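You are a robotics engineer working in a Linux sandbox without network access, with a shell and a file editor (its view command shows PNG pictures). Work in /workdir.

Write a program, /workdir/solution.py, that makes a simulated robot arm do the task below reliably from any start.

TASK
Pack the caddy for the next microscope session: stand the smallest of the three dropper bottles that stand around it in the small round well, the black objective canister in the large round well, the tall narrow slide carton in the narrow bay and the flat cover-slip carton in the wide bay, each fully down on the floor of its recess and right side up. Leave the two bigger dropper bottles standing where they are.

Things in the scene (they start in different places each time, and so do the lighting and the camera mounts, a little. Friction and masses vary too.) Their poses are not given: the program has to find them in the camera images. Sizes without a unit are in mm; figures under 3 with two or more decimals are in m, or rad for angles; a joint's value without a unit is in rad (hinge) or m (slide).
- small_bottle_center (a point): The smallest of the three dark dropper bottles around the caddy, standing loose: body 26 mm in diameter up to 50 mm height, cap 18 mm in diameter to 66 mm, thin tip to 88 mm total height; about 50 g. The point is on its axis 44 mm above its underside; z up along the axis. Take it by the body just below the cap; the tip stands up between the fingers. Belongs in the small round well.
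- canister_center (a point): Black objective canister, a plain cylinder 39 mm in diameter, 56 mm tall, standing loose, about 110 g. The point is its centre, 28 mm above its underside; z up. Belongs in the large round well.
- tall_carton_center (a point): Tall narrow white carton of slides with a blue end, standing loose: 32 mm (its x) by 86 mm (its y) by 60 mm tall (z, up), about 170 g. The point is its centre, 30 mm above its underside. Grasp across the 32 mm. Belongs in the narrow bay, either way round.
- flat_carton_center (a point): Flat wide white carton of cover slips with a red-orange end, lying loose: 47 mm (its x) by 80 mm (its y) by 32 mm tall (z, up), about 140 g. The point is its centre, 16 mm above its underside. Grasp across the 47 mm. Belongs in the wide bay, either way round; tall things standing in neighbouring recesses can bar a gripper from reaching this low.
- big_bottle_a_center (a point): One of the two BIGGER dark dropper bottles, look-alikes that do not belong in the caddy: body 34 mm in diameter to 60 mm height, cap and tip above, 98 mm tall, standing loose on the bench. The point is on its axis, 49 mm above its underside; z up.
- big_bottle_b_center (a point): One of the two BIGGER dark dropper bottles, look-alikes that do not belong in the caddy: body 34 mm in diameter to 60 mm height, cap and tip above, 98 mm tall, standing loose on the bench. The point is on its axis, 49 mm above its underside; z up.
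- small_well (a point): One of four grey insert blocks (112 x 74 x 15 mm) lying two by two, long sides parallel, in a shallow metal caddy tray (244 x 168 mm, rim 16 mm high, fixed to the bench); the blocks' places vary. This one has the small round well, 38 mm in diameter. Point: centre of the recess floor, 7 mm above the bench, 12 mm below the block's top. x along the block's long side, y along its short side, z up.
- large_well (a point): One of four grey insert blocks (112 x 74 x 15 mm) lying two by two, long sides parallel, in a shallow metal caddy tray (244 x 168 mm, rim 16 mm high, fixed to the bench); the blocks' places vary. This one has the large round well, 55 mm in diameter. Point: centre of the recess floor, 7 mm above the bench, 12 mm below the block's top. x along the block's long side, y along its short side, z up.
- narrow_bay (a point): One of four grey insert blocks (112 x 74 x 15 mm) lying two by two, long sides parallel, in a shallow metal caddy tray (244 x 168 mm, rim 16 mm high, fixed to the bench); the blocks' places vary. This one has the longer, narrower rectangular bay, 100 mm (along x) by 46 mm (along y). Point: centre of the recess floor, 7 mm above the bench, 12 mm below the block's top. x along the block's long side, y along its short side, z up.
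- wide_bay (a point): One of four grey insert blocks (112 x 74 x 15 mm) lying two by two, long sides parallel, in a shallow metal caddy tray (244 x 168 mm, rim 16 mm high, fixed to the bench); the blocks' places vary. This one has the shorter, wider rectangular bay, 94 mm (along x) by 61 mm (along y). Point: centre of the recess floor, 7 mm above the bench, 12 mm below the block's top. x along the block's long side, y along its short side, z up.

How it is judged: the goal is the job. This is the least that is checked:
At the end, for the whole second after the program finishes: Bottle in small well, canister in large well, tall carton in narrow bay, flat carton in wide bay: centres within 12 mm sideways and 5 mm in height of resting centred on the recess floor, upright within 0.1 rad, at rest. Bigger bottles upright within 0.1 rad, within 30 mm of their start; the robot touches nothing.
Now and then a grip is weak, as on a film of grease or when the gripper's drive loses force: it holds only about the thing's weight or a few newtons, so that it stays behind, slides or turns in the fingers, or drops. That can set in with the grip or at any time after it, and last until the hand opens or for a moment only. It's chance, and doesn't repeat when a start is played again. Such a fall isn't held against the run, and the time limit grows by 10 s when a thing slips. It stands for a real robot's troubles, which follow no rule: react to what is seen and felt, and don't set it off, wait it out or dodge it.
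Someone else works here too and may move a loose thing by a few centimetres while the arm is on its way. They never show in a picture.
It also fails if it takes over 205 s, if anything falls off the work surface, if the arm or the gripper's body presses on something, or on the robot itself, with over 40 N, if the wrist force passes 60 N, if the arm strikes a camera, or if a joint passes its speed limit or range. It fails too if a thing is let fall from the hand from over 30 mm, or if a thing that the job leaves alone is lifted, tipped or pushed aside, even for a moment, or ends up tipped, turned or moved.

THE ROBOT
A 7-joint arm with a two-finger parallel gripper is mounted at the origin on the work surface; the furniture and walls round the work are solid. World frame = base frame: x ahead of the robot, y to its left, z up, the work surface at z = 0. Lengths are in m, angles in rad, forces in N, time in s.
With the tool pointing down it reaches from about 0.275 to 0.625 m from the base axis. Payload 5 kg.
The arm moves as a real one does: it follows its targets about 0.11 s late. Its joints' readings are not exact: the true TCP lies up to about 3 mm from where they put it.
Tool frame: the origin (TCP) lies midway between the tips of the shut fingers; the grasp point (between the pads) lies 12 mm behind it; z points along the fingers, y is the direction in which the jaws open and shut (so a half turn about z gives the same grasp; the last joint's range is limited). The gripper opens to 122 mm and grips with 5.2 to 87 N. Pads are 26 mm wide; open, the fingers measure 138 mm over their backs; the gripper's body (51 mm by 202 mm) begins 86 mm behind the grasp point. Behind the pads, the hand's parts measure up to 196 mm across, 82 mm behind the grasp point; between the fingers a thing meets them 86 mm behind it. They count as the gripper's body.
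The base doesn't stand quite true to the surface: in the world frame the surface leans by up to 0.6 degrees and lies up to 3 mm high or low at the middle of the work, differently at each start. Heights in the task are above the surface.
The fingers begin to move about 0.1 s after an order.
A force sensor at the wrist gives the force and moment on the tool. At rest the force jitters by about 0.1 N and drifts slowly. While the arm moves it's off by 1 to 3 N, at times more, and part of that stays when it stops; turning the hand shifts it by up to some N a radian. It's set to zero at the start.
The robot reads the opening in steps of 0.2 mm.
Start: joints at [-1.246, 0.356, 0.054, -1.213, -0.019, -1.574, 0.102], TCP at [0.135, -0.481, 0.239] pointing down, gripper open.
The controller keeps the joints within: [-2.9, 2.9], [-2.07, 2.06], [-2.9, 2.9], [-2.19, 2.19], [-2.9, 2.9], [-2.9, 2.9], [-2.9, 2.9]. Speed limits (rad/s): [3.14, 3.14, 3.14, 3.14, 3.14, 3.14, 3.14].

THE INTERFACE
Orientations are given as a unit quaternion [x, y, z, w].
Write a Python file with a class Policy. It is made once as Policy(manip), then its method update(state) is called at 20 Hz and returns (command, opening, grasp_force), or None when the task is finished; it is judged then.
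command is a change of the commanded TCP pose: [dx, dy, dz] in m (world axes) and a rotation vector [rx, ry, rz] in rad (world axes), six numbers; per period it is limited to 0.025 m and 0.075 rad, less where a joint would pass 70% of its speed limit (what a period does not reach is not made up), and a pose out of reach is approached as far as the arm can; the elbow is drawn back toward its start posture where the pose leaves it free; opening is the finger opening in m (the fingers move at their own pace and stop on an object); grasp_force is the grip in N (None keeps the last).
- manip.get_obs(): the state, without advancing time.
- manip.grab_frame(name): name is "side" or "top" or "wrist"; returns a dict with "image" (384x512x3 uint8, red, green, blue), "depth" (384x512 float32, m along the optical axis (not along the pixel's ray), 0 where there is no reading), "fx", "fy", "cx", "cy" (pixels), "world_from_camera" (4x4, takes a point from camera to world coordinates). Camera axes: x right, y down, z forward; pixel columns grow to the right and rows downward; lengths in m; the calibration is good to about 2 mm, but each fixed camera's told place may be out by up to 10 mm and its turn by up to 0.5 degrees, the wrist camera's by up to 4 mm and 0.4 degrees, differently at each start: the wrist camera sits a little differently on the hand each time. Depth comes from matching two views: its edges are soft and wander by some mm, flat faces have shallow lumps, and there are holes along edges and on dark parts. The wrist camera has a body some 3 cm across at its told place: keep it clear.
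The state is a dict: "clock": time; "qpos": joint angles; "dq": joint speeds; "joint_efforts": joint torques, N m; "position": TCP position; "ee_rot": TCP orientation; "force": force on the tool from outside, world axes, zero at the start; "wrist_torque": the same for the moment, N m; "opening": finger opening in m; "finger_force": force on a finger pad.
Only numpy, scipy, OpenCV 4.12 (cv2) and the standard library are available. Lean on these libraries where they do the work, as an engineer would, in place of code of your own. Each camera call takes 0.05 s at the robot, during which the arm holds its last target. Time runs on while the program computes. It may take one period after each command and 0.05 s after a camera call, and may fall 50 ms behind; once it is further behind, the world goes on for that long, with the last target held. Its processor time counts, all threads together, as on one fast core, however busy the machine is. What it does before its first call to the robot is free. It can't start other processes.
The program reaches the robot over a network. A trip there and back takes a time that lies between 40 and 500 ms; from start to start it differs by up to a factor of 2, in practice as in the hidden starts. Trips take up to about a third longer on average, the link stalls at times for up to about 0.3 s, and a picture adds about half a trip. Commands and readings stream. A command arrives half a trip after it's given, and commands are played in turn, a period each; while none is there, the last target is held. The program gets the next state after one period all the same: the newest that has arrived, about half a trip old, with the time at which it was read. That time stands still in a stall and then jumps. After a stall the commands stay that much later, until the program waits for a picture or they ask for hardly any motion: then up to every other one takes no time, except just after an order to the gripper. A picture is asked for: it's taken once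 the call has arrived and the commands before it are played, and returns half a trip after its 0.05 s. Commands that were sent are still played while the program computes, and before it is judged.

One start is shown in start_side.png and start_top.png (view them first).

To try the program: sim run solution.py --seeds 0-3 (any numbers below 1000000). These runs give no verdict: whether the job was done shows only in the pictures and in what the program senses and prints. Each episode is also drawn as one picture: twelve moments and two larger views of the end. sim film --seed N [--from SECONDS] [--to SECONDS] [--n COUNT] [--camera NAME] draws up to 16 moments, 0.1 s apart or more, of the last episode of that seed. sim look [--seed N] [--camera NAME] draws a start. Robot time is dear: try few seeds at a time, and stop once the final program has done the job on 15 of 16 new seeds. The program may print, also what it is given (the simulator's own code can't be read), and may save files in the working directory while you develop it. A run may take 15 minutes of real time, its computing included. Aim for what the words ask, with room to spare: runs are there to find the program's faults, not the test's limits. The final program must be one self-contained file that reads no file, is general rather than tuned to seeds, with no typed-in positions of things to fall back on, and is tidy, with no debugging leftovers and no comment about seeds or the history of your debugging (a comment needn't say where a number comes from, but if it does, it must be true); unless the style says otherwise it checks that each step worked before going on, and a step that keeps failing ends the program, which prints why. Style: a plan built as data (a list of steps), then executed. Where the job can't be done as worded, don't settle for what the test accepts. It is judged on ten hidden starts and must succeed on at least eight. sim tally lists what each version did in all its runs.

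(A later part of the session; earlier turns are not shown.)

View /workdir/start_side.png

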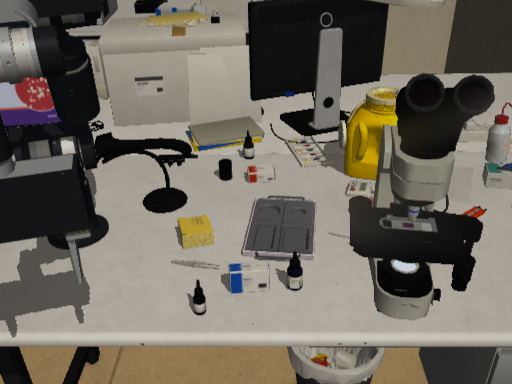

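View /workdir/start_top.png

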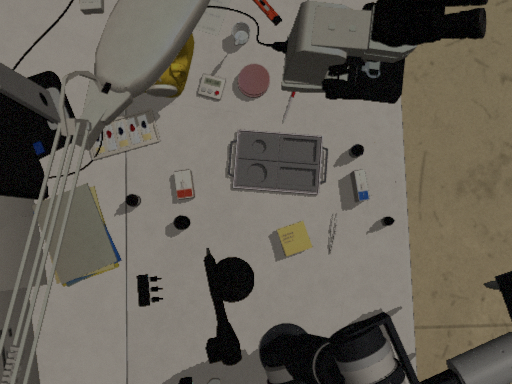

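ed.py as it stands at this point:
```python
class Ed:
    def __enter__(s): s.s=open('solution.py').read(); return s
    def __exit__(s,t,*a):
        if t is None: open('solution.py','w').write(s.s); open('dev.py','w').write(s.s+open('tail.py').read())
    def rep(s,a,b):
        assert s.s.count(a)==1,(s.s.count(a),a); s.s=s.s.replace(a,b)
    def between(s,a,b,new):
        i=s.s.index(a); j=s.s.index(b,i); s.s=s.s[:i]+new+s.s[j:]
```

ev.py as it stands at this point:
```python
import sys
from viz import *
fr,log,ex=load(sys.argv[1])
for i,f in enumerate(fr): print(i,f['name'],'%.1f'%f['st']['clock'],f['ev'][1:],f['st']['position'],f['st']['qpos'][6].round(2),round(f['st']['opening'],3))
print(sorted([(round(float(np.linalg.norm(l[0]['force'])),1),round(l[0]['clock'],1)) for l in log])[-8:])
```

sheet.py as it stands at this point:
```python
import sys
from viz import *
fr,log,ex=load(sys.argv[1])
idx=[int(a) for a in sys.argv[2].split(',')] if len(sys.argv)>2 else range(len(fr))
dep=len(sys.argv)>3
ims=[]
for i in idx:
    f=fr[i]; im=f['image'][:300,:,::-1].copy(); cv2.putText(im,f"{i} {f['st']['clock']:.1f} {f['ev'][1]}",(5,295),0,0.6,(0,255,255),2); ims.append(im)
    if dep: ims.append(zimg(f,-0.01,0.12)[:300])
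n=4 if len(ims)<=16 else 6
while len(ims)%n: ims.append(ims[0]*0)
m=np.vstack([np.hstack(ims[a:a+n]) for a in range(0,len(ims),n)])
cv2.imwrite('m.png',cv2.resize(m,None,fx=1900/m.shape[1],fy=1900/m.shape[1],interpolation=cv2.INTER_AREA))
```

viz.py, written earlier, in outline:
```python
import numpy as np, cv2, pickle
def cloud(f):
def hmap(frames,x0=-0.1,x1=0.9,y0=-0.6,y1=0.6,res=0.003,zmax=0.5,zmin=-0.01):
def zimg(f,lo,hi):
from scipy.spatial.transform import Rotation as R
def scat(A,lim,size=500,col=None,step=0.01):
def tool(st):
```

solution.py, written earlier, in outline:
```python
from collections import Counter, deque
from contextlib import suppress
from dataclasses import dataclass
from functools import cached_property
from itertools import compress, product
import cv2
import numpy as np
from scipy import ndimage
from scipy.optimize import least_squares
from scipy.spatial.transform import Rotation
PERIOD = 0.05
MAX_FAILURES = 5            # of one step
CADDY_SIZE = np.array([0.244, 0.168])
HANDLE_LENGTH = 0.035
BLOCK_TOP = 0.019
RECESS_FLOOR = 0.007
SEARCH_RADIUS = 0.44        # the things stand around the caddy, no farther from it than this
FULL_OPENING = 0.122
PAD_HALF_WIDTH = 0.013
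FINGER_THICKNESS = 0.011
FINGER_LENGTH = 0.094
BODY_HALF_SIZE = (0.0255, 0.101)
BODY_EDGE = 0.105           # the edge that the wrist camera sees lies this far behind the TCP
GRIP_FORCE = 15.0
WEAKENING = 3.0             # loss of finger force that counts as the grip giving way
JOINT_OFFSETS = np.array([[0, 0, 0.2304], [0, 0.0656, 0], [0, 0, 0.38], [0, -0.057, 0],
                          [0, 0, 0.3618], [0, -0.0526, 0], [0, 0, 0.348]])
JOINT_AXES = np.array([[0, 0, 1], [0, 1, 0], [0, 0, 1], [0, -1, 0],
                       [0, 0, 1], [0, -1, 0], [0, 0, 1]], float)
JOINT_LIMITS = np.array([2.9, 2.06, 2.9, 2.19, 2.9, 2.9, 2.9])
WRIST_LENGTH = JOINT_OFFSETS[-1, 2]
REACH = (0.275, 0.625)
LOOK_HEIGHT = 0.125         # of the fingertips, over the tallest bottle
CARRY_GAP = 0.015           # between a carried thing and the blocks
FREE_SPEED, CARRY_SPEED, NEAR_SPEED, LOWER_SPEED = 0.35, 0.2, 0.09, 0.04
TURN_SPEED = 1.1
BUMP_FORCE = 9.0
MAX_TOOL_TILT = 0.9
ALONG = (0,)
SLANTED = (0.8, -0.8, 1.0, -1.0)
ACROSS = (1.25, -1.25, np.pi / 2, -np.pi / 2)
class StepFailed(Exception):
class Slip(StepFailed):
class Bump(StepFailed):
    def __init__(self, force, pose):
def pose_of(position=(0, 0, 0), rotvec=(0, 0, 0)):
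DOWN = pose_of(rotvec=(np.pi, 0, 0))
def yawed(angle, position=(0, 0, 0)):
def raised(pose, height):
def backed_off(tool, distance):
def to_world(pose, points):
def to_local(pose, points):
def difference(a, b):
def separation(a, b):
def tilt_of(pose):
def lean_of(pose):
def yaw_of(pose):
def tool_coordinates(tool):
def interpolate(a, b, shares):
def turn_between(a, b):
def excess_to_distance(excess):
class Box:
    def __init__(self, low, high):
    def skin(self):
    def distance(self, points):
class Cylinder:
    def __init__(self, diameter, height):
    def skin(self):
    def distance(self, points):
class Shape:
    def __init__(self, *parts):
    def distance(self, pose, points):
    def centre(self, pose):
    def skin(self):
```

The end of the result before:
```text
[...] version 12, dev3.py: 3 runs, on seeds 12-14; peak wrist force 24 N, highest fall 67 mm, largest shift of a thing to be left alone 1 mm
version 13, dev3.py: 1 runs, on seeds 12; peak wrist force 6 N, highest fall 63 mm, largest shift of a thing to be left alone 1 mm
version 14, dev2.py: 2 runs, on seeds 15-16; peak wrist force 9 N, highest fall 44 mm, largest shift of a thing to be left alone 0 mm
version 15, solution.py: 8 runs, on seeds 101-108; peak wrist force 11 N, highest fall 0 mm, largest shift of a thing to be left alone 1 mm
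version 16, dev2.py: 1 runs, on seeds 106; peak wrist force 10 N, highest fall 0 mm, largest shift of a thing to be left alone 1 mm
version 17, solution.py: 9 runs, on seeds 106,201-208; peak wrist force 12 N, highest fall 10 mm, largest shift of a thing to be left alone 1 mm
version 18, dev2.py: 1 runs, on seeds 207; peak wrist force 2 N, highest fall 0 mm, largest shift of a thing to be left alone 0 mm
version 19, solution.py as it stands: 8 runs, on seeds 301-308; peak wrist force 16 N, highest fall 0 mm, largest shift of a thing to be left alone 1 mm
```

```bash
cd /workdir && sed -n 398,790p solution.py
```

```bash
cd /workdir && sed -n 790,1135p solution.py
```

```bash
cd /workdir && python3 -c "
from ed import Ed
with Ed() as e: pass
"; (cat dev.py; echo "MAX_FAILURES=1") > dev2.py; sim run dev2.py --seeds 301
```

```text
        """Wait for the arm, which began at start, to arrive; readings lag the commands."""
        tolerance = np.minimum((0.003, 0.02), 0.5 * separation(start, self.target) + (0.0005, 0.003))
        for waited in range(50):
            arrived = np.all(separation(self.pose, self.target) < tolerance)
            if self.steady() and (arrived or waited > 20):
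                return
            yield self.command()

    def move(self, *goals, speed):
        """Go through the goals; on a bump or a change of grip, stop and fail."""
        start, rest_force = self.target, self.force(6)

        def commands():
            for goal in goals:
                yield from self.stream(goal, speed)
            yield from self.settle(start)

        for command in commands():
            yield command
            push = np.linalg.norm(self.force() - rest_force)
            if push > BUMP_FORCE and np.linalg.norm(self.force()) > np.linalg.norm(rest_force):
                yield from self.yield_to_bump(push, rest_force)
            if self.grip_changed():
                yield from self.settle(start)
                raise Slip("the grip gave way")

    def yield_to_bump(self, push, rest_force):
        """Return to where the contact began, and fail."""
        onset = next((pose for _, pose, _, force in reversed(self.readings)
                      if np.linalg.norm(force - rest_force) < BUMP_FORCE / 3), self.readings[0][1])
        yield from self.stream(onset, FREE_SPEED)
        for _ in range(20):
            yield self.command()
        raise Bump(push, onset)

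    def jaws(self, opening):
        """Drive the jaws to an opening, or until they stop on something."""
        before, self.opening, self.grip = self.state["opening"], opening, None
        for _ in range(50):
            yield self.command()
            now = self.state["opening"]
            if abs(now - opening) < 0.0015 or (abs(now - before) > 0.002 and self.steady(0.2)):
                return

    def grab(self, camera):
        frame = self.manip.grab_frame(camera)
        self.sense(self.manip.get_obs())
        velocity = forward_kinematics(self.state["qpos"])[1] @ self.state["dq"]
        if np.linalg.norm(velocity[:3]) < 0.005 and np.linalg.norm(velocity[3:]) < 0.03:
            self.target = self.pose         # all commands have been played by now
        return frame


# ---------------------------------------------------------------------------- perception

class View:
    """A depth picture as world points, with their heights above the bench."""

    def __init__(self, frame, camera):
        self.image, self.depth, self.camera = frame["image"], frame["depth"], camera
        self.focal = np.array([frame["fx"], frame["fy"]])
        self.principal = np.array([frame["cx"], frame["cy"]])
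        rows, columns = np.indices(self.depth.shape)
        self.rays = np.dstack([(columns - frame["cx"]) / frame["fx"],
                               (rows - frame["cy"]) / frame["fy"], np.ones_like(self.depth)])
        self.points = to_world(camera, self.rays * self.depth[..., None])
        self.valid = self.depth > 0
        kernel = np.ones((3, 3), np.uint8)
        nearest = cv2.erode(np.where(self.valid, self.depth, np.float32(9)), kernel)
        self.sharp = self.valid & (cv2.dilate(self.depth, kernel) - nearest < 0.05 * self.depth)
        # Tops and tips, without the stray readings that trail from edges and among holes.
        self.foremost = (self.valid & (self.depth - nearest < 0.01 * self.depth)
                         & (cv2.blur(self.valid.astype(np.float32), (3, 3)) > 0.7))
        self.tool = self.hand = self.plane = self.height = self.bench_colour = self.bench_grey = None

    def hide_hand(self, tool, opening):
        self.tool = tool
        x, y, z = np.moveaxis(to_local(tool, self.points), -1, 0)
        body = (z < 0.012 - FINGER_LENGTH) & (np.abs(x) < 0.05) & (np.abs(y) < 0.12)
        fingers = ((z < 0.004) & (np.abs(x) < PAD_HALF_WIDTH + 0.004)
                   & (np.abs(np.abs(y) - opening / 2 - 0.009) < 0.011))
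        hand = (self.valid & (body | fingers)).astype(np.uint8)
        self.hand = cv2.dilate(hand, np.ones((5, 5))) > 0
        self.valid &= ~self.hand
        self.sharp &= self.valid
        self.foremost &= cv2.dilate(hand, np.ones((15, 15))) == 0

    def find_bench(self, noise):
        points = self.points[::3, ::3][self.sharp[::3, ::3]]
        points = points[within_reach(points, 0.1) & (np.abs(points[:, 2]) < 0.012 + 3 * noise)]
        if len(points) < 300:
            raise StepFailed("the bench is not in view")
        design = np.c_[points[:, :2], np.ones(len(points))]
        self.plane = np.array([0, 0, np.percentile(points[:, 2], 30)])
        for band in np.array([4, 3, 2, 1.5, 1.5]) * noise:
            near = np.abs(points[:, 2] - design @ self.plane) < band
            self.plane = np.linalg.lstsq(design[near], points[near, 2], rcond=None)[0]
        self.height = self.points[..., 2] - self.bench(self.points)
        self.bench_colour = np.median(self.image[self.sharp & (np.abs(self.height) < noise)][::20], axis=0)
        self.bench_grey = self.bench_colour.mean()

    def bench(self, points):
        """The bench's z under the given points."""
        return points[..., :2] @ self.plane[:2] + self.plane[2]

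    def project(self, points):
        local = to_local(self.camera, points)
        return local[:, :2] / np.maximum(local[:, 2:], 1e-3) * self.focal + self.principal, local[:, 2]

    def sample(self, picture, grid, height):
        """A per-pixel quantity, read where a grid of (x, y) at some height above the bench appears."""
        places = grid.reshape(-1, 2)
        pixels = self.project(np.c_[places, self.bench(places) + height])[0].astype(np.float32)
        return cv2.remap(cv2.medianBlur(picture.astype(np.float32), 3), pixels.reshape(grid.shape),
                         None, cv2.INTER_LINEAR, borderValue=-1)

    def sees_through(self, points):
        """Which of the points lie in space that the picture shows to be empty."""
        pixels, depth = self.project(points)
        pixels = np.round(pixels).astype(int)
        inside = np.all((pixels >= 0) & (pixels < self.depth.shape[::-1]), axis=1)
        columns, rows = np.where(inside[:, None], pixels, 0).T
        seen = cv2.erode(cv2.medianBlur(self.depth * self.valid, 3), np.ones((5, 5)))
        return inside & (seen[rows, columns] > depth + 0.005)

    def silhouette(self, shape, pose):
        mask = np.zeros(self.depth.shape, np.uint8)
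        for part in shape.parts:
            pixels = self.project(to_world(pose, part.outline))[0]
            cv2.fillConvexPoly(mask, cv2.convexHull(np.round(pixels).astype(np.int32)), 1)
        return (cv2.erode(mask, np.ones((5, 5))) > 0) & self.valid

    def shows_whole(self, shape, pose, share=0.7):
        """Whether most of the shape is inside the picture and clear of the hand."""
        pixels = np.round(self.project(to_world(pose, shape.outline))[0]).astype(int)
        inside = np.all((pixels >= 0) & (pixels < self.depth.shape[::-1]), axis=1)
        return np.sum(~self.hand[tuple(pixels[inside].T[::-1])]) > share * len(pixels)

    def coloured(self, colour, pixels):
        red, green, blue = np.moveaxis(pixels.astype(np.float32), -1, 0)
        if colour == "red":
            return red > 1.4 * np.maximum(green, blue) + 12
        if colour == "blue":
            return blue > 1.3 * red + 15
        return np.maximum(np.maximum(red, green), blue) < 0.62 * self.bench_grey

    def has_colour(self, colour, pixels):
        """Whether the pixels are largely dark, or have a patch of red or blue."""
        return self.coloured(colour, pixels).sum() > (0.3 if colour == "dark" else 0.04) * len(pixels)

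    def foreign(self, colour):
        """Mask of the patches that are neither grey nor of the given colour, with a margin."""
        balanced = self.image * (self.bench_grey / self.bench_colour)
        tinted = np.ptp(balanced, axis=2) > 0.2 * balanced.max(2) + 10
        if colour != "dark":
            tinted &= ~self.coloured(colour, self.image)
        patches = cv2.morphologyEx(tinted.astype(np.uint8), cv2.MORPH_OPEN, np.ones((5, 5)))
        return cv2.dilate(patches, np.ones((9, 9))) > 0

    def match(self, shape, pose):
        """The share of the shape's outline in which the picture shows its surface."""
        points = self.points[self.silhouette(shape, pose)]
        if len(points) < 100:
            return 0.0
        return np.mean(np.abs(shape.distance(pose, points)) < 0.0025)


def camera_shift(view, tool, opening):
    """How far the wrist camera is from its told place, judged by its view of the open hand."""
    x, y, z = np.moveaxis(to_local(tool, view.points), -1, 0)
    face = view.sharp & (z < -BODY_EDGE - 0.007) & (np.abs(y) < 0.04)
    if face.sum() < 1000:
        raise StepFailed("the hand is not in the wrist camera's view")
    face_x = np.median(x[face])
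    pads = (view.sharp & (np.abs(z + 0.028) < 0.016) & (np.abs(np.abs(y) - opening / 2) < 0.009)
            & (np.abs(x - face_x + BODY_HALF_SIZE[0]) < 0.006))
    middle = (np.median(y[pads & (y < 0)]) + np.median(y[pads & (y > 0)])) / 2

    # The ray along the body's outline meets its face at the lower edge.
    columns = np.flatnonzero(face.sum(0) > 30)
    rows = np.argmax((view.valid & (z < -FINGER_LENGTH + 0.012))[:, columns], axis=0)
    edge = np.median(to_local(tool, view.points[rows, columns]), axis=0)
    eye = to_local(tool, view.camera[:3, 3])
    edge_z = eye[2] + (edge[2] - eye[2]) * (face_x - eye[0]) / (edge[0] - eye[0])
    return np.array([BODY_HALF_SIZE[0] - face_x, -middle, -BODY_EDGE - edge_z])


def fit(shape, start, points, free=range(6), axes=np.eye(3)):
    """Fit the shape to the points, varying the free ones of x, y, z and the turns about them."""
    points, free = points[::len(points) // 400 + 1], list(free)
    centre = shape.centre(start)

    def moved(values):
        change = np.zeros(6)
        change[free] = values
        return (pose_of(centre + axes @ change[:3] * 0.001, axes @ change[3:] * 0.03)
                @ pose_of(-centre) @ start)

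    def residuals(values):
        return np.r_[1000 * shape.distance(moved(values), points), 0.02 * values]

    values = np.zeros(len(free))
    for loss, scale in (("soft_l1", 2.0), ("cauchy", 1.0)):
        values = least_squares(residuals, values, loss=loss, f_scale=scale, max_nfev=20,
                               ftol=1e-3, xtol=1e-3).x
    return moved(values)


def straightened(shape, pose):
    """The upright pose with the same centre and heading."""
    return yawed(yaw_of(pose), shape.centre(pose) - shape.middle)


def resting_poses(shape, points):
    """Rough poses in which the shape might account for the points, upright first."""
    top = np.percentile(points[:, 2], 99)
    centre, _, angle = rectangle(points[points[:, 2] > top - 0.012])
    yield yawed(angle + np.pi / 2, (*centre, top - shape.size[2]))
    centre, _, angle = rectangle(points)
    quarter = np.pi / 2
    if shape.round:
        turns = [(0, sign * lean, 0) for lean in (quarter, 0.5) for sign in (1, -1)]
        turns = [pose_of(rotvec=turn) for turn in turns]
    else:
        turns = [yawed(quarter) @ pose_of(rotvec=(0, lean, 0)) for lean in (quarter, 0.5, -0.5)]
        turns.append(pose_of(rotvec=(0, quarter, 0)) @ yawed(quarter))
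    for turn in turns:
        pose = yawed(angle) @ turn
        yield pose_of(np.r_[centre - shape.centre(pose)[:2], top - shape.span(pose)[1]]) @ pose


def find_recesses(view, centre):
    """Centre, sides and direction of each hollow among the block tops around centre."""
    cell, reach = 0.0005, 0.17
    steps = np.arange(-reach, reach, cell)
    grid = np.stack(np.meshgrid(steps, steps), -1) + centre
    level = BLOCK_TOP - 0.003
    height = view.sample(np.where(view.valid, view.height, -1), grid, level)
    disc = cv2.getStructuringElement(cv2.MORPH_ELLIPSE, (15, 15))
    labels, count = ndimage.label(cv2.morphologyEx((height < level).astype(np.uint8),
                                                   cv2.MORPH_OPEN, disc))
    recesses = []
    for label in range(1, count + 1):
        inside = labels == label
        if inside.sum() > 2000 and abs(np.median(height[inside]) - RECESS_FLOOR) < 0.003:
            variances, directions = np.linalg.eigh(np.cov(grid[inside].T))
            sides = np.sqrt(12 * variances[::-1])
            if sides[0] < 1.25 * sides[1]:
                sides *= np.sqrt(16 / 12)       # a disc, not a rectangle
            recesses.append((grid[inside].mean(0), sides, np.arctan2(*directions[::-1, 1])))
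    return recesses


def small_blobs(view):
    """Place and pixel colours of each small thing in a top view; dark ones may lack depth."""
    tall = view.valid & (view.height > 0.12)
    low = view.valid & (view.height > 0.018) & ~tall
    near_tall = cv2.dilate(tall.astype(np.uint8), np.ones((13, 13))) > 0
    mask = (low | (~view.valid & view.coloured("dark", view.image))).astype(np.uint8)
    labels, count = ndimage.label(cv2.morphologyEx(mask, cv2.MORPH_OPEN, np.ones((3, 3))))
    eye = view.camera[:3, 3]
    for label in range(1, count + 1):
        blob = labels == label
        if blob.sum() < 30 or near_tall[blob].any():
            continue
        height = np.median(view.height[blob & low]) if np.any(blob & low) else 0.04
        rays = view.rays[blob] @ view.camera[:3, :3].T
        points = eye + rays * (view.bench(eye) + height - eye[2]) / rays[:, 2:]
        centre, sides, _ = rectangle(points)
        if sides[0] < 0.125:
            yield centre, view.image[blob]


def find_caddy(view):
    """The caddy's rough pose: where a top view is most like a low plateau of its size."""
    cell = 0.004
    steps = np.arange(-REACH[1] - 0.2, REACH[1] + 0.2, cell)
    grid = np.stack(np.meshgrid(steps, steps), -1)
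    height = view.sample(np.where(view.valid, view.height, 1), grid, BLOCK_TOP / 2)
    plateau = np.where(height < 0.028, np.clip(height / 0.012, 0, 1), 0).astype(np.float32)
    local = np.stack(np.meshgrid(*[np.arange(-50, 51) * cell] * 2), -1)
    best = (0.35, None)
    for angle in np.arange(0, np.pi, np.radians(5)):
        excess = (np.abs(local @ yawed(angle)[:2, :2]) - CADDY_SIZE / 2).max(-1)
        inside, around = excess < 0, (excess > 0.005) & (excess < 0.035)
        contrast = cv2.filter2D(plateau, -1, inside / inside.sum() - around / around.sum())
        peak = np.unravel_index(np.argmax(contrast * within_reach(grid)), contrast.shape)
        if contrast[peak] > best[0]:
            best = (contrast[peak], yawed(angle, (*grid[peak], 0)))
    return best[1]


class Scene:
    """What is known of the bench, the caddy and the obstacles."""

    def __init__(self):
        self.obstacles = np.empty((0, 3))
        self.caddy_points = np.empty((0, 3))
        self.caddy = None           # pose of its middle, on the bench
        self.recess = {}            # thing -> its pose when packed
        self.pose = {}              # thing -> where it was last seen
        self.big_bottles = []       # their poses
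        self.unseen = []            # poses of stand-ins
        self.subject = None         # the thing being handled, which is no obstacle
        self.view = None            # the latest one

    def over_caddy(self, points, margin=0.006, handles=True):
        if not self.recess:
            return np.zeros(points.shape[:-1], bool)
        half = CADDY_SIZE / 2 + (HANDLE_LENGTH * handles, 0) + margin
        return np.all(np.abs(to_local(self.caddy, points)[..., :2]) < half, axis=-1)

    def standing_points(self, view, mask):
        """Those of the masked points of a view that are neither bench nor caddy."""
        mask = mask & (view.height > 0.007)
        points, height = view.points[mask], view.height[mask]
        return points[(height > BLOCK_TOP + 0.005) | ~self.over_caddy(points)]

    def absorb(self, view):
        """Renew the obstacles that the view covers. In the caddy there are only known things."""
        self.view = view
        fresh = voxel_means(self.standing_points(view, view.foremost), 0.005, least=3)
        points = np.vstack([self.obstacles[~view.sees_through(self.obstacles)], fresh])
        self.obstacles = voxel_means(points[~self.over_caddy(points, 0, handles=False)], 0.005)
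        self.unseen = [pose for pose in self.unseen if not view.shows_whole(STAND_IN, pose, 0.99)]

    def known_besides(self, thing):
        """Shape and pose of the other things and of the big bottles."""
        return ([(other.shape, pose) for other, pose in self.pose.items() if other is not thing]
                + [(BIG_BOTTLE, pose) for pose in self.big_bottles])

    def solid_points(self, caddy=True):
        """Obstacles, the known things other than the one being handled, and the caddy."""
        solids = self.known_besides(self.subject) + [(STAND_IN, pose) for pose in self.unseen]
        skins = [to_world(pose, shape.skin) for shape, pose in solids]
        return np.vstack([self.obstacles, *skins] + [self.caddy_points] * caddy)

    def single_out(self, thing, pose):
        """Note where a thing is, and stop counting it as an obstacle."""
        self.subject, self.pose[thing] = thing, pose
        self.unseen = [other for other in self.unseen if separation(other, pose)[0] > 0.045]
        self.obstacles = self.obstacles[thing.shape.distance(pose, self.obstacles) > 0.01]

    def loose_points(self, thing, mask=True):
        """The latest view's standing points, less those of the other known things."""
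        view = self.view
        points = self.standing_points(view, view.sharp & mask)
        for shape, pose in self.known_besides(thing):
            if view.match(shape, pose) > 0.6:
                points = points[shape.distance(pose, points) > 0.004]
        return points

    def small_groups(self, points, shape):
        """The clusters of the points that are small enough to be the shape."""
        points = points[within_reach(points, 0.08)]
        groups = [points[group] for group in clusters(points, 0.004, 120)]
        return [group for group in groups if np.max(group[:, 2] - self.view.bench(group)) < 0.125
                and rectangle(group)[1][0] < np.linalg.norm(shape.size) + 0.015]

    def recognise(self, thing, thorough=True):
        """The thing's pose in the latest view, or None.

        A thorough search also tries it fallen over, and touching something of another colour.
        """
        groups = self.small_groups(self.loose_points(thing), thing.shape)
        pose = self.fit_among(thing, groups, slice(0, 1))
        if pose is None and thorough:
            points = self.loose_points(thing, ~self.view.foreign(thing.colour))
            pose = self.fit_among(thing, self.small_groups(points, thing.shape), slice(None))
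        return pose

    def fit_among(self, thing, groups, guesses):
        """Fit the thing to the first group it accounts for, from a slice of the resting poses."""
        shape = thing.shape
        if thing in self.pose:
            groups = sorted(groups, key=lambda group: np.linalg.norm(group.mean(0) - self.pose[thing][:3, 3]))
        for group in groups:
            fits = [fit(shape, start, group) for start in list(resting_poses(shape, group))[guesses]
                    if self.supported(shape, start, 0.012)]
            score, pose = max(((self.score(shape, pose, group), pose) for pose in fits),
                              key=lambda scored: scored[0], default=(0, None))
            if score > 0.7 and self.plausible(thing, pose):
                if shape is not SMALL_BOTTLE or score > self.standing_fit(BIG_BOTTLE, group)[0]:
                    return self.refined(thing, pose, group)
        return None

    def standing_fit(self, shape, points):
        """Score and pose of a round shape that stands on the bench where the points are."""
        place = next(resting_poses(shape, points))[:2, 3]
        pose = fit(shape, pose_of((*place, self.view.bench(place))), points, (0, 1))
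        return self.score(shape, pose, points), pose

    def note_big_bottles(self):
```

```text
    def note_big_bottles(self):
        for group in self.small_groups(self.loose_points(None), BIG_BOTTLE):
            if any(np.linalg.norm(group.mean(0)[:2] - pose[:2, 3]) < 0.03 for pose in self.big_bottles):
                continue
            score, pose = self.standing_fit(BIG_BOTTLE, group)
            if score > 0.8 and self.view.shows_whole(BIG_BOTTLE, pose, 0.9):
                self.big_bottles.append(pose)

    def plausible(self, thing, pose):
        view, shape = self.view, thing.shape
        return (view.has_colour(thing.colour, view.image[view.silhouette(shape, pose)])
                and view.shows_whole(shape, pose) and self.supported(shape, pose, 0.004))

    def score(self, shape, pose, points):
        explained = np.mean(np.abs(shape.distance(pose, points)) < 0.003)
        return explained * self.view.match(shape, pose)

    def supported(self, shape, pose, tolerance):
        """Whether the pose rests on the bench or, near the caddy, on some part of that."""
        height = shape.span(pose)[0] - self.view.bench(pose[:3, 3])
        highest = BLOCK_TOP if self.over_caddy(shape.centre(pose), 0.03) else 0
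        return -tolerance < height < highest + tolerance

    def refined(self, thing, pose, points):
        """Settle which way up it is, take a slight tilt for noise, and level a round thing's y axis."""
        shape = thing.shape
        if shape is not SMALL_BOTTLE and self.wrong_way_up(thing, pose):
            pose = shape.upturned(pose)
        if shape.round:
            lean = lean_of(pose)
            pose = pose_of(pose[:3, 3], lean) @ yawed(np.arctan2(-lean[0], lean[1]))
        if tilt_of(pose) < (0.16 if shape.round else 0.09):     # less than any ledge would cause
            pose = straightened(shape, pose)
            if shape.round:
                return fit(shape, pose_of(pose[:3, 3]), points, (0, 1, 2))
            top = points[np.abs(points[:, 2] - shape.span(pose)[1]) < 0.003]
            if len(top) > 100:
                centre, sides, angle = rectangle(top)
                if np.abs(sides - shape.size[1::-1]).max() < 0.006:
                    return yawed(angle + np.pi / 2, (*centre, np.median(top[:, 2]) - shape.size[2]))
        return pose

    def wrong_way_up(self, thing, pose):
        """For a shape that fits either way up: whether the pose has its top at the bottom."""
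        shape = thing.shape
        if abs(pose[2, 2]) > 0.5:
            return pose[2, 2] < 0
        if shape.round:
            # The canister's ends look alike. Keep to the last choice; after a fall, take it to
            # have tipped forward, toward where the hand stopped.
            last = self.pose.get(thing, pose)
            upward = last[:3, 2] if abs(last[2, 2]) < 0.5 else last[:3, 3] - shape.centre(pose)
            return pose[:2, 2] @ upward[:2] < 0
        # A carton on its side shows a bar code, its darkest print, near its underside.
        view = self.view
        grey = view.image.max(2).astype(np.float32)
        paper = cv2.morphologyEx(grey, cv2.MORPH_CLOSE, np.ones((17, 17)))
        contrast = cv2.blur(grey, (7, 7)) / (paper + 1)
        face = cv2.erode(view.silhouette(shape, pose).astype(np.uint8), np.ones((3, 3))) > 0
        face &= view.points[..., 2] > shape.centre(pose)[2]
        darkest = view.points[face][np.argsort(contrast[face])[:20]]
        return np.median(to_local(pose, darkest)[:, 2]) > shape.size[2] / 2

    def track_held(self, thing, hold):
        """The pose of a thing between the jaws, which may have slid or turned; None if gone."""
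        view, shape = self.view, thing.shape
        tool, points = view.tool, self.loose_points(thing)
        expected = tool @ hold

        def best_fit(turns, free):
            fits = []
            for turn, drop in product(turns, (0, 0.012, 0.024, 0.036)):
                pose = raised(tool @ pose_of(rotvec=(0, turn, 0)) @ hold, -drop)
                for _ in range(2):
                    near = points[shape.distance(pose, points) < 0.01]
                    if len(near) > 100:
                        pose = fit(shape, pose, near, free, tool[:3, :3])
                fits.append((view.match(shape, pose) * (separation(pose, expected)[1] < 0.9), pose))
                if fits[-1][0] > 0.95:
                    break
            return max(fits, key=lambda scored: scored[0])

        # A turn is hard to see on a round thing: believe it only if a mere slide will not do.
        match, pose = best_fit((0,), (0, 2))
        if match < 0.88:
            turned_match, turned = best_fit((0, 0.35, -0.35), (0, 2, 4))
            if turned_match > match + 0.07:
                match, pose = turned_match, turned
        return pose if match > 0.75 else None

    def gap_below(self, shape, pose):
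        """How far a shape would fall from this pose."""
        bottom = shape.span(pose)[0]
        points = self.solid_points()
        points = points[points[:, 2] < shape.centre(pose)[2]]
        drops = np.arange(0, max(bottom - self.view.bench(pose[:3, 3]), 0) + 0.001, 0.001)
        for drop in drops:
            if shape.distance(raised(pose, -drop), points).min(initial=1) < 0.0005:
                return drop
        return drops[-1]

    def clearance(self, tool, hand, load=None, caddy=True):
        """Least distance from the hand, the wrist and the load (shape, hold) to anything else."""
        points = self.solid_points(caddy)
        local = to_local(tool, points)
        points = points[local[:, 0] ** 2 + local[:, 1] ** 2 < 0.17 ** 2]
        wrist = backed_off(tool, WRIST_LENGTH)[:3, 3]
        left = np.array([-wrist[1], wrist[0], 0]) / np.hypot(*wrist[:2])
        gap = np.linalg.norm(points - wrist - 0.075 * left, axis=1).min(initial=1) - 0.055
        for shape, hold in [(hand, np.eye(4))] + ([load] if load else []):
            pose = tool @ hold
            gap = min(gap, shape.distance(pose, points).min(initial=1),
                      shape.span(pose)[0] - self.view.bench(tool[:3, 3]))
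        return gap


# ---------------------------------------------------------------------------- the steps

class Packer:
    """The plan's actions: generators of commands that raise StepFailed if they don't work."""

    def __init__(self, robot):
        self.robot, self.scene = robot, Scene()
        self.leads = []             # (place, things it might be) of small things in the top view
        self.free_spots = []        # where things stood on the bench before they were taken
        self.held = None            # the thing in the hand
        self.hold = None            # its pose in the tool frame
        self.goal = None            # the pose it is being brought to

    # ---- seeing

    def hand(self, opening=None):
        return hand_shape(self.robot.opening if opening is None else opening,
                          self.robot.mount[:3, 3])

    def look(self):
        robot = self.robot
        frame = robot.grab("wrist")
        tool = frame["world_from_camera"] @ np.linalg.inv(robot.told_mount)
        view = View(frame, tool @ robot.mount)
        view.hide_hand(tool, robot.state["opening"])
        view.find_bench(noise=0.0012)
        self.scene.absorb(view)

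    def spot(self, thing):
        """Look for the thing from here, and note any other that is seen for the first time."""
        self.look()
        scene = self.scene
        scene.note_big_bottles()
        for other in THINGS:
            if other is not thing and other not in scene.pose:
                pose = scene.recognise(other, thorough=False)
                if pose is not None:
                    scene.pose[other] = pose
        pose = scene.recognise(thing)
        if pose is not None:
            scene.single_out(thing, pose)
        self.leads = [(place, things) for place, things in self.leads
                      if all(np.linalg.norm(place - known[:2, 3]) > 0.04 for known in scene.pose.values())]
        return pose

    def look_from_top(self):
        frame = self.robot.grab("top")
        view = View(frame, frame["world_from_camera"])
        view.find_bench(noise=0.003)
        return view

    def renew_leads(self, view):
        """Note the small things around the caddy in a top view."""
        centre = self.scene.caddy[:2, 3]
        self.leads = [(place, {thing for thing in THINGS if view.has_colour(thing.colour, pixels)})
                      for place, pixels in small_blobs(view)
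                      if within_reach(place, 0.005) and np.linalg.norm(place - centre) < SEARCH_RADIUS]

    def check_hold(self, thing):
        """Measure how the thing sits in the fingers."""
        robot, shape, before = self.robot, thing.shape, self.hold
        self.look()
        pose = self.scene.track_held(thing, before)
        if pose is None or not robot.holds_something():
            raise StepFailed("the thing is no longer in the fingers")
        robot.watch_grip()
        self.scene.single_out(thing, pose)
        self.hold = np.linalg.inv(self.scene.view.tool) @ pose
        slide, turn = shape.centre(self.hold) - shape.centre(before), separation(before, self.hold)[1]
        if abs(slide[0]) < 0.003 and turn < 0.01:
            self.hold[0, 3] = before[0, 3]      # the view from above, before the grasp, was better
        return np.linalg.norm(slide), turn

    # ---- moving

    def load(self):
        return (self.held.shape, self.hold) if self.held else None

    def travel(self, goal):
        """Go to the goal by the lowest and shortest route that is clear."""
        robot, hand, load = self.robot, self.hand(), self.load()
        start = robot.target
        heights = start[2, 3], goal[2, 3]
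        course = goal[:2, 3] - start[:2, 3]
        aside = np.r_[-course[1], course[0], 0] / max(np.linalg.norm(course), 1e-6)
        routes = [(0.0, [goal])]
        for rise, detour in product((0, 0.015, 0.03, 0.05, 0.075, 0.11), (0, 0.05, -0.05, 0.1, -0.1)):
            level = max(heights) + rise
            route = [raised(start, level - heights[0]), raised(goal, level - heights[1]), goal]
            if detour:
                route.insert(1, pose_of(detour * aside) @ interpolate(*route[:2], [0.5])[0])
            if not detour or within_reach(route[1][:3, 3], -0.02):
                routes.append((0.001 + 2 * rise + abs(detour), route))

        wanted = 0.012 if load else 0.02
        ends = [self.scene.clearance(pose, hand, load) for pose in (start, goal)]
        best, best_gap = None, 0.003
        for _, route in sorted(routes, key=lambda entry: entry[0]):
            gap = wanted
            for pose in self.waypoints(start, route):
                # Close to either end the route can't be clearer than that end is.
                excuse = max(wanted - end_gap if separation(pose, end)[0] < 0.015 else 0
                             for end, end_gap in zip((start, goal), ends))
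                gap = min(gap, self.scene.clearance(pose, hand, load) + max(excuse, 0) + 0.001)
                if gap <= best_gap:
                    break
            if gap > best_gap:
                best, best_gap = route, gap
            if gap >= wanted:
                break
        if best is None:
            raise StepFailed("no clear route")
        yield from robot.move(*best, speed=CARRY_SPEED if load else FREE_SPEED)

    @staticmethod
    def waypoints(start, route):
        for a, b in zip([start] + route, route):
            count = int((separation(a, b)[0] + 0.08 * turn_between(a, b)) / 0.012)
            yield from interpolate(a, b, np.arange(1, count + 1) / max(count, 1))

    def best_of(self, options):
        """The first reachable one of (cost, tool pose, ...) options, cheapest first."""
        for option in sorted(options, key=lambda option: option[0]):
            if self.robot.can_reach(option[1]):
                return option[1:]
        raise StepFailed("the hand has no room or reach there")

    def hover_over(self, place, yaw=None):
        """Take the open hand to where its camera has a good view of a place."""
        robot = self.robot
        widths = np.linspace(robot.opening, FULL_OPENING, 4)
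        if min(self.scene.clearance(robot.target, self.hand(width)) for width in widths) < 0.008:
            rise = max(LOOK_HEIGHT - robot.target[2, 3], 0)
            yield from robot.move(raised(robot.target, rise), speed=CARRY_SPEED)
        robot.opening = FULL_OPENING
        hand, options = self.hand(), []
        outward = place[:2] / np.linalg.norm(place[:2])
        yaw = 0.5 * np.arctan2(outward[1], outward[0]) if yaw is None else yaw
        for back, turn, rise in product((0.02, 0.05, -0.01, 0.09), (0, 0.5, -0.5), (0, 0.04)):
            tool = yawed(yaw + turn, (*(place[:2] - back * outward), LOOK_HEIGHT + rise)) @ DOWN
            lack = max(0.03 - self.scene.clearance(tool, hand), 0)
            if lack < 0.02:
                options.append((10 * lack + abs(back - 0.02) + 0.1 * abs(turn) + rise, tool))
        yield from self.travel(self.best_of(options)[0])

    def choose_grasp(self, thing, pose, pitches, lined_up=False):
        """Tool pose, opening and gripped width, with the fingers at one of the pitches to the axis."""
        shape, pitched = thing.shape, any(pitches)
        if shape.round:
            spins = (0, np.pi) if pitched else np.arange(24) * np.pi / 12
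        else:
            spins = np.arange(4) * np.pi / 2 if pitched else (np.pi / 2, -np.pi / 2)
        heights = np.minimum((0.029, 0.038), shape.size[2] - 0.015) if pitched else [thing.grip_height]
        options = []
        for spin, pitch, height in product(spins, pitches, heights):
            width = shape.size[0] if abs(np.sin(spin)) > 0.5 else shape.size[1]
            grip = yawed(spin, (0, 0, height)) @ pose_of(rotvec=(0, pitch, 0)) @ DOWN
            if pitched:
                grip = backed_off(grip, -0.012)     # the pads, not the tips, go to the axis
            tool = pose @ grip
            if tilt_of(tool @ DOWN) > MAX_TOOL_TILT or (pitched and abs(tool[2, 1]) > 0.3):
                continue
            turn = turn_between(self.robot.target, tool)
            twist = abs(tool_coordinates(tool)[3] - np.arctan2(tool[1, 3], tool[0, 3]))
            awkward = 0.003 * turn + 0.002 * twist + 0.02 * (abs(tool[2, 1]) + abs(pitch)) + 0.3 * height
            if lined_up and turn < 0.12:
                awkward -= 0.008
            # The hand may stay a little high, as long as the pads still reach past the axis.
            highest = 0.008 + pitched * PAD_HALF_WIDTH * np.sin(tilt_of(tool @ DOWN)) / 2
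            for play in (0.035, 0.02, 0.012, 0.006):
                opening = min(width + 2 * play, FULL_OPENING)
                hand = self.hand(opening)
                for rise in np.arange(0, highest + 0.0005, 0.002):
                    option = raised(tool, rise)
                    gap = self.scene.clearance(option, hand)
                    if gap > 0.0025:
                        cost = awkward + 2 * rise - min(gap, play, 0.015) - 0.1 * play
                        options.append((cost, option, opening, width))
                        break
        return self.best_of(options)

    def can_grasp(self, thing, pose, pitches):
        try:
            self.choose_grasp(thing, pose, pitches)
        except StepFailed:
            return False
        return True

    def take(self, thing, pitches):
        """Close in on the thing, looking again at each stage in case it was moved, and grip it."""
        robot, scene, shape = self.robot, self.scene, thing.shape
        for looks in range(4):
            tool, opening, width = self.choose_grasp(thing, scene.pose[thing], pitches, looks > 0)
            depth = -to_local(tool, to_world(scene.pose[thing], shape.outline))[:, 2].min()
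            above = backed_off(tool, depth + 0.018)
            robot.opening = opening
            if np.all(separation(robot.target, above) < (0.007, 0.1)):
                break
            yield from self.travel(above)
            if self.spot(thing) is None:
                raise StepFailed("lost sight of the thing")
        else:
            raise StepFailed("could not line up with the thing")
        if abs(robot.state["opening"] - opening) > 0.004:
            yield from robot.jaws(opening)
        yield from robot.move(above, tool, speed=NEAR_SPEED)

        self.look()
        pose = scene.pose[thing]
        scene.single_out(thing, pose)
        if scene.view.match(shape, pose) < 0.5:
            raise StepFailed("the thing is not between the jaws")
        yield from robot.jaws(width - 0.008)
        if abs(robot.state["opening"] - width) > 0.004:
            raise StepFailed(f"the jaws stopped at {1000 * robot.state['opening']:.0f} mm")
        robot.watch_grip()
        if tilt_of(pose) < 0.05 and not scene.over_caddy(pose[:3, 3], 0.02):
            self.free_spots.append(pose[:3, 3])

        # The jaws have centred the thing and squared it up.
        hold = np.linalg.inv(robot.pose) @ pose
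        square = np.linalg.inv(tool) @ pose
        self.held = thing
        self.hold = pose_of(shape.centre(hold) * (1, 0, 1) - shape.centre(square)) @ square

    def placing(self, goals):
        """The best tool pose for putting the held thing at one of the goals, and that goal."""
        hand, options = self.hand(self.robot.state["opening"] + 0.02), []
        for goal in goals:
            tool = goal @ np.linalg.inv(self.hold)
```

```text
seed 301: ran (14.95 s, 0.7 s of it while the program computed)
  peaks (forces smoothed over 0.04 s; joint_speed as a share of its limit): {'wrist_N': 2.29, 'joint_speed': 0.2}; upsets: ['small_bottle was moved 23 mm at 7.3 s']
  printed:
    1.3 > survey_caddy 
    6.1 > find flat carton
    13.5 s: find (flat carton) failed: the thing is nowhere to be seen
    Giving up: find (flat carton) has failed 1 times, last because the thing is nowhere to be seen.
    saved data/r2231118.pkl
seed 301 drawn, picture: /workdir/pics/film_56_301.png
1 run
```

```bash
cd /workdir && python3 ev.py data/r2231118.pkl; python3 sheet.py data/r2231118.pkl 1,2,3,4 d
```

View /workdir/m.png

```text
0 wrist 0.5 ('calibrate_camera', None) [ 0.1333 -0.4797  0.2334] 0.1 0.122
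1 top 1.3 ('survey_bench', None) [ 0.1333 -0.4797  0.2335] 0.1 0.122
2 wrist 6.1 ('view_caddy', None) [ 0.4339 -0.0125  0.13  ] -0.07 0.122
3 wrist 9.2 ('find', 'flat carton') [0.4358 0.2491 0.125 ] 0.41 0.122
4 wrist 12.8 ('view_caddy', None) [ 0.4333 -0.0003  0.1247] -0.02 0.122
5 top 13.5 ('view_caddy', None) [ 0.4333 -0.0003  0.1247] -0.02 0.122
[(2.5, 2.8), (2.5, 3.0), (2.5, 7.8), (2.6, 2.7), (2.6, 3.2), (2.9, 11.3), (3.1, 3.7), (3.2, 3.6)]
```

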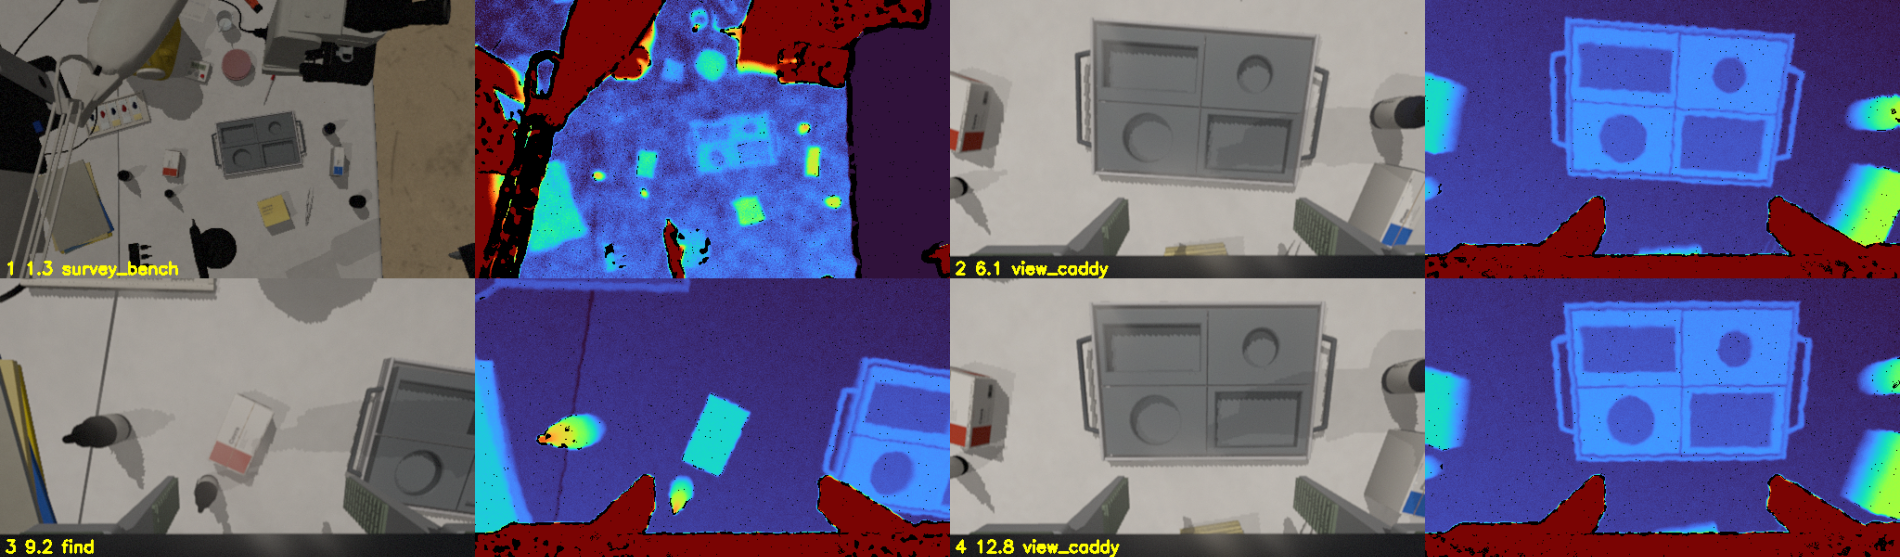

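```bash
cd /workdir && cat > t4.py <<'E'
from solution import *
from viz import load
import glob,sys,pickle
np.set_printoptions(precision=2,suppress=True,linewidth=200)
class M:
    def get_obs(s): return s.f['st']
    def grab_frame(s,n): return s.f
rows=[]
op=Scene.plausible
def pl(self,th,pose):
    v=self.view; px=v.image[v.silhouette(th.shape,pose)].astype(float)
    bal=px*(v.bench_grey/v.bench_colour)
    ok=v.shows_whole(th.shape,pose) and self.supported(th.shape,pose,0.004)
    if ok:
        if th.colour=='red': q=np.percentile(bal[:,0]-bal[:,1:].max(1),96)/v.bench_grey
        elif th.colour=='blue': q=np.percentile(bal[:,2]-bal[:,0],96)/v.bench_grey
        else: q=np.percentile(px.max(1),30)/v.bench_grey
        rows.append((th.name,round(q,2),op(self,th,pose),cur,round(v.bench_grey),pose[:3,3].round(2).tolist(),round(tilt_of(pose),1),round(v.match(th.shape,pose),2)))
    return op(self,th,pose)
Scene.plausible=pl
for path in sorted(glob.glob('data/r*.pkl')):
  try: fr,log,ex=load(path)
  except Exception: continue
  m=M(); m.f=fr[0]; r=Robot(m); p=Packer(r); list(p.calibrate_camera(None)); m.f=fr[1]; list(p.survey_bench(None))
  m.f=fr[2]; p.view_caddy=lambda _:iter(()); p.look(); list(p.survey_caddy(None))
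  for i,f in enumerate(fr[3:],3):
    if f['name']!='wrist' or f['st']['finger_force']>0.5 or f['ev'][1] not in ('find','check_seated','view_caddy','grasp'): continue
    m.f=f; cur=(path[5:13],i)
    for th in [t for t in THINGS if f['ev'][2] in (t.name,None)]: p.spot(th)
for th in THINGS:
    r=sorted([x for x in rows if x[0]==th.name],key=lambda x:x[1]*(-1 if th.colour=='dark' else 1))
    print(th.name,len(r),'median',r[len(r)//2][1])
    for x in r[:10]: print('  ',x[1:])
E
time python3 t4.py
```

```bash
cd /workdir && (cat dev.py; echo "MAX_FAILURES=1"; echo "PLAN[:]=[s for s in PLAN if s.thing is None and s.action!='view_caddy' or s.thing and s.thing.name=='canister' and s.action in ('find','grasp')]") > dev2.py; sim run dev2.py --seeds 302
```

```text
flat carton 64 median 0.48
   (np.float64(0.26), np.False_, ('r2231118', 3), 158, [0.46, 0.27, -0.0], np.float64(0.0), np.float64(0.95))
   (np.float64(0.27), np.False_, ('r2231118', 3), 158, [0.45, 0.27, -0.0], np.float64(0.0), np.float64(0.96))
   (np.float64(0.29), np.True_, ('r2212764', 4), 159, [0.44, -0.23, 0.0], np.float64(0.0), np.float64(0.94))
   (np.float64(0.29), np.True_, ('r2212764', 5), 158, [0.44, -0.23, 0.0], np.float64(0.0), np.float64(0.96))
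   (np.float64(0.29), np.True_, ('r2217388', 8), 163, [0.5, -0.05, 0.01], np.float64(0.0), np.float64(0.97))
   (np.float64(0.3), np.True_, ('r2217388', 44), 180, [0.5, -0.05, 0.01], np.float64(0.0), np.float64(0.98))
   (np.float64(0.32), np.True_, ('r2220490', 5), 173, [0.45, -0.22, 0.0], np.float64(0.0), np.float64(0.95))
   (np.float64(0.34), np.True_, ('r2220714', 9), 168, [0.45, -0.17, -0.0], np.float64(0.0), np.float64(0.96))
   (np.float64(0.35), np.True_, ('r2220714', 3), 169, [0.44, -0.23, -0.0], np.float64(0.0), np.float64(0.96))
   (np.float64(0.36), np.True_, ('r2217702', 8), 183, [0.56, -0.03, 0.01], np.float64(0.0), np.float64(0.95))
tall carton 86 median 0.49
   (np.float64(-0.06), np.False_, ('r2212420', 12), 176, [0.45, -0.23, -0.0], np.float64(0.0), np.float64(0.76))
   (np.float64(-0.06), np.False_, ('r2212420', 12), 176, [0.45, -0.22, -0.0], np.float64(0.0), np.float64(0.83))
   (np.float64(-0.06), np.False_, ('r2212420', 17), 176, [0.45, -0.22, -0.0], np.float64(0.0), np.float64(0.77))
   (np.float64(-0.06), np.False_, ('r2212420', 17), 176, [0.45, -0.22, -0.0], np.float64(0.0), np.float64(0.84))
   (np.float64(-0.0), np.False_, ('r2220490', 17), 155, [0.46, 0.27, 0.0], np.float64(0.0), np.float64(0.97))
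   (np.float64(-0.0), np.False_, ('r2220490', 17), 155, [0.46, 0.27, 0.0], np.float64(0.0), np.float64(0.97))
   (np.float64(0.01), np.False_, ('r2213557', 12), 156, [0.47, 0.26, 0.0], np.float64(0.0), np.float64(0.79))
   (np.float64(0.01), np.False_, ('r2213557', 12), 156, [0.45, 0.26, 0.0], np.float64(0.0), np.float64(0.96))
   (np.float64(0.01), np.False_, ('r2213722', 11), 163, [0.44, -0.23, -0.0], np.float64(0.0), np.float64(0.95))
   (np.float64(0.01), np.False_, ('r2213722', 11), 163, [0.44, -0.23, -0.0], np.float64(0.0), np.float64(0.96))
canister 64 median 0.13
   (np.float64(0.62), np.True_, ('r2228300', 3), 184, [0.47, -0.21, 0.01], np.float64(0.0), np.float64(0.89))
   (np.float64(0.32), np.True_, ('r2212764', 17), 154, [0.35, 0.27, -0.0], np.float64(0.0), np.float64(1.0))
   (np.float64(0.29), np.True_, ('r2220490', 22), 159, [0.33, -0.28, 0.0], np.float64(0.0), np.float64(1.0))
   (np.float64(0.29), np.True_, ('r2220490', 28), 171, [0.49, -0.17, 0.0], np.float64(0.0), np.float64(1.0))
   (np.float64(0.27), np.True_, ('r2212764', 18), 156, [0.35, 0.27, -0.0], np.float64(0.0), np.float64(1.0))
   (np.float64(0.27), np.True_, ('r2220714', 28), 159, [0.33, -0.28, -0.01], np.float64(0.0), np.float64(1.0))
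   (np.float64(0.27), np.True_, ('r2220714', 34), 161, [0.39, -0.13, -0.0], np.float64(0.0), np.float64(1.0))
   (np.float64(0.25), np.True_, ('r2212764', 47), 179, [0.5, -0.05, 0.01], np.float64(0.0), np.float64(1.0))
   (np.float64(0.25), np.True_, ('r2217388', 21), 158, [0.36, 0.28, -0.0], np.float64(0.0), np.float64(1.0))
   (np.float64(0.24), np.True_, ('r2220714', 29), 162, [0.33, -0.28, -0.01], np.float64(0.0), np.float64(1.0))
small bottle 92 median 0.08
   (np.float64(0.38), np.True_, ('r2212764', 30), 170, [0.41, -0.13, 0.01], np.float64(1.6), np.float64(0.99))
   (np.float64(0.36), np.True_, ('r2217388', 3), 169, [0.55, -0.21, -0.0], np.float64(0.1), np.float64(0.98))
   (np.float64(0.35), np.True_, ('r2231118', 3), 158, [0.39, 0.29, -0.0], np.float64(0.0), np.float64(0.99))
   (np.float64(0.34), np.True_, ('r2212764', 42), 170, [0.44, -0.22, 0.0], np.float64(0.0), np.float64(1.0))
   (np.float64(0.34), np.True_, ('r2217388', 28), 165, [0.55, -0.21, -0.0], np.float64(0.0), np.float64(1.0))
   (np.float64(0.33), np.True_, ('r2212764', 24), 158, [0.32, -0.29, 0.0], np.float64(0.1), np.float64(0.97))
   (np.float64(0.33), np.True_, ('r2217388', 27), 164, [0.55, -0.21, -0.0], np.float64(0.0), np.float64(1.0))
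   (np.float64(0.32), np.True_, ('r2212764', 25), 160, [0.32, -0.29, 0.0], np.float64(0.0), np.float64(1.0))
   (np.float64(0.32), np.True_, ('r2220490', 34), 163, [0.56, -0.22, 0.0], np.float64(0.0), np.float64(1.0))
   (np.float64(0.3), np.True_, ('r2217388', 39), 164, [0.47, 0.27, -0.0], np.float64(0.0), np.float64(1.0))

real	0m31.121s
user	0m40.316s
sys	0m0.369s
```

```text
seed 302: ran (14.97 s, 0.98 s of it while the program computed)
  peaks (forces smoothed over 0.04 s; joint_speed as a share of its limit): {'wrist_N': 2.82, 'joint_speed': 0.2}; upsets: ['small_bottle was moved 35 mm at 3.4 s']
  printed:
    0.9 > survey_caddy 
    5.9 > find canister
    9.2 > grasp canister
    11.6 s: grasp (canister) failed: lost sight of the thing
    Giving up: grasp (canister) has failed 1 times, last because lost sight of the thing.
    saved data/r2231729.pkl
seed 302 drawn, picture: /workdir/pics/film_57_302.png
1 run
```

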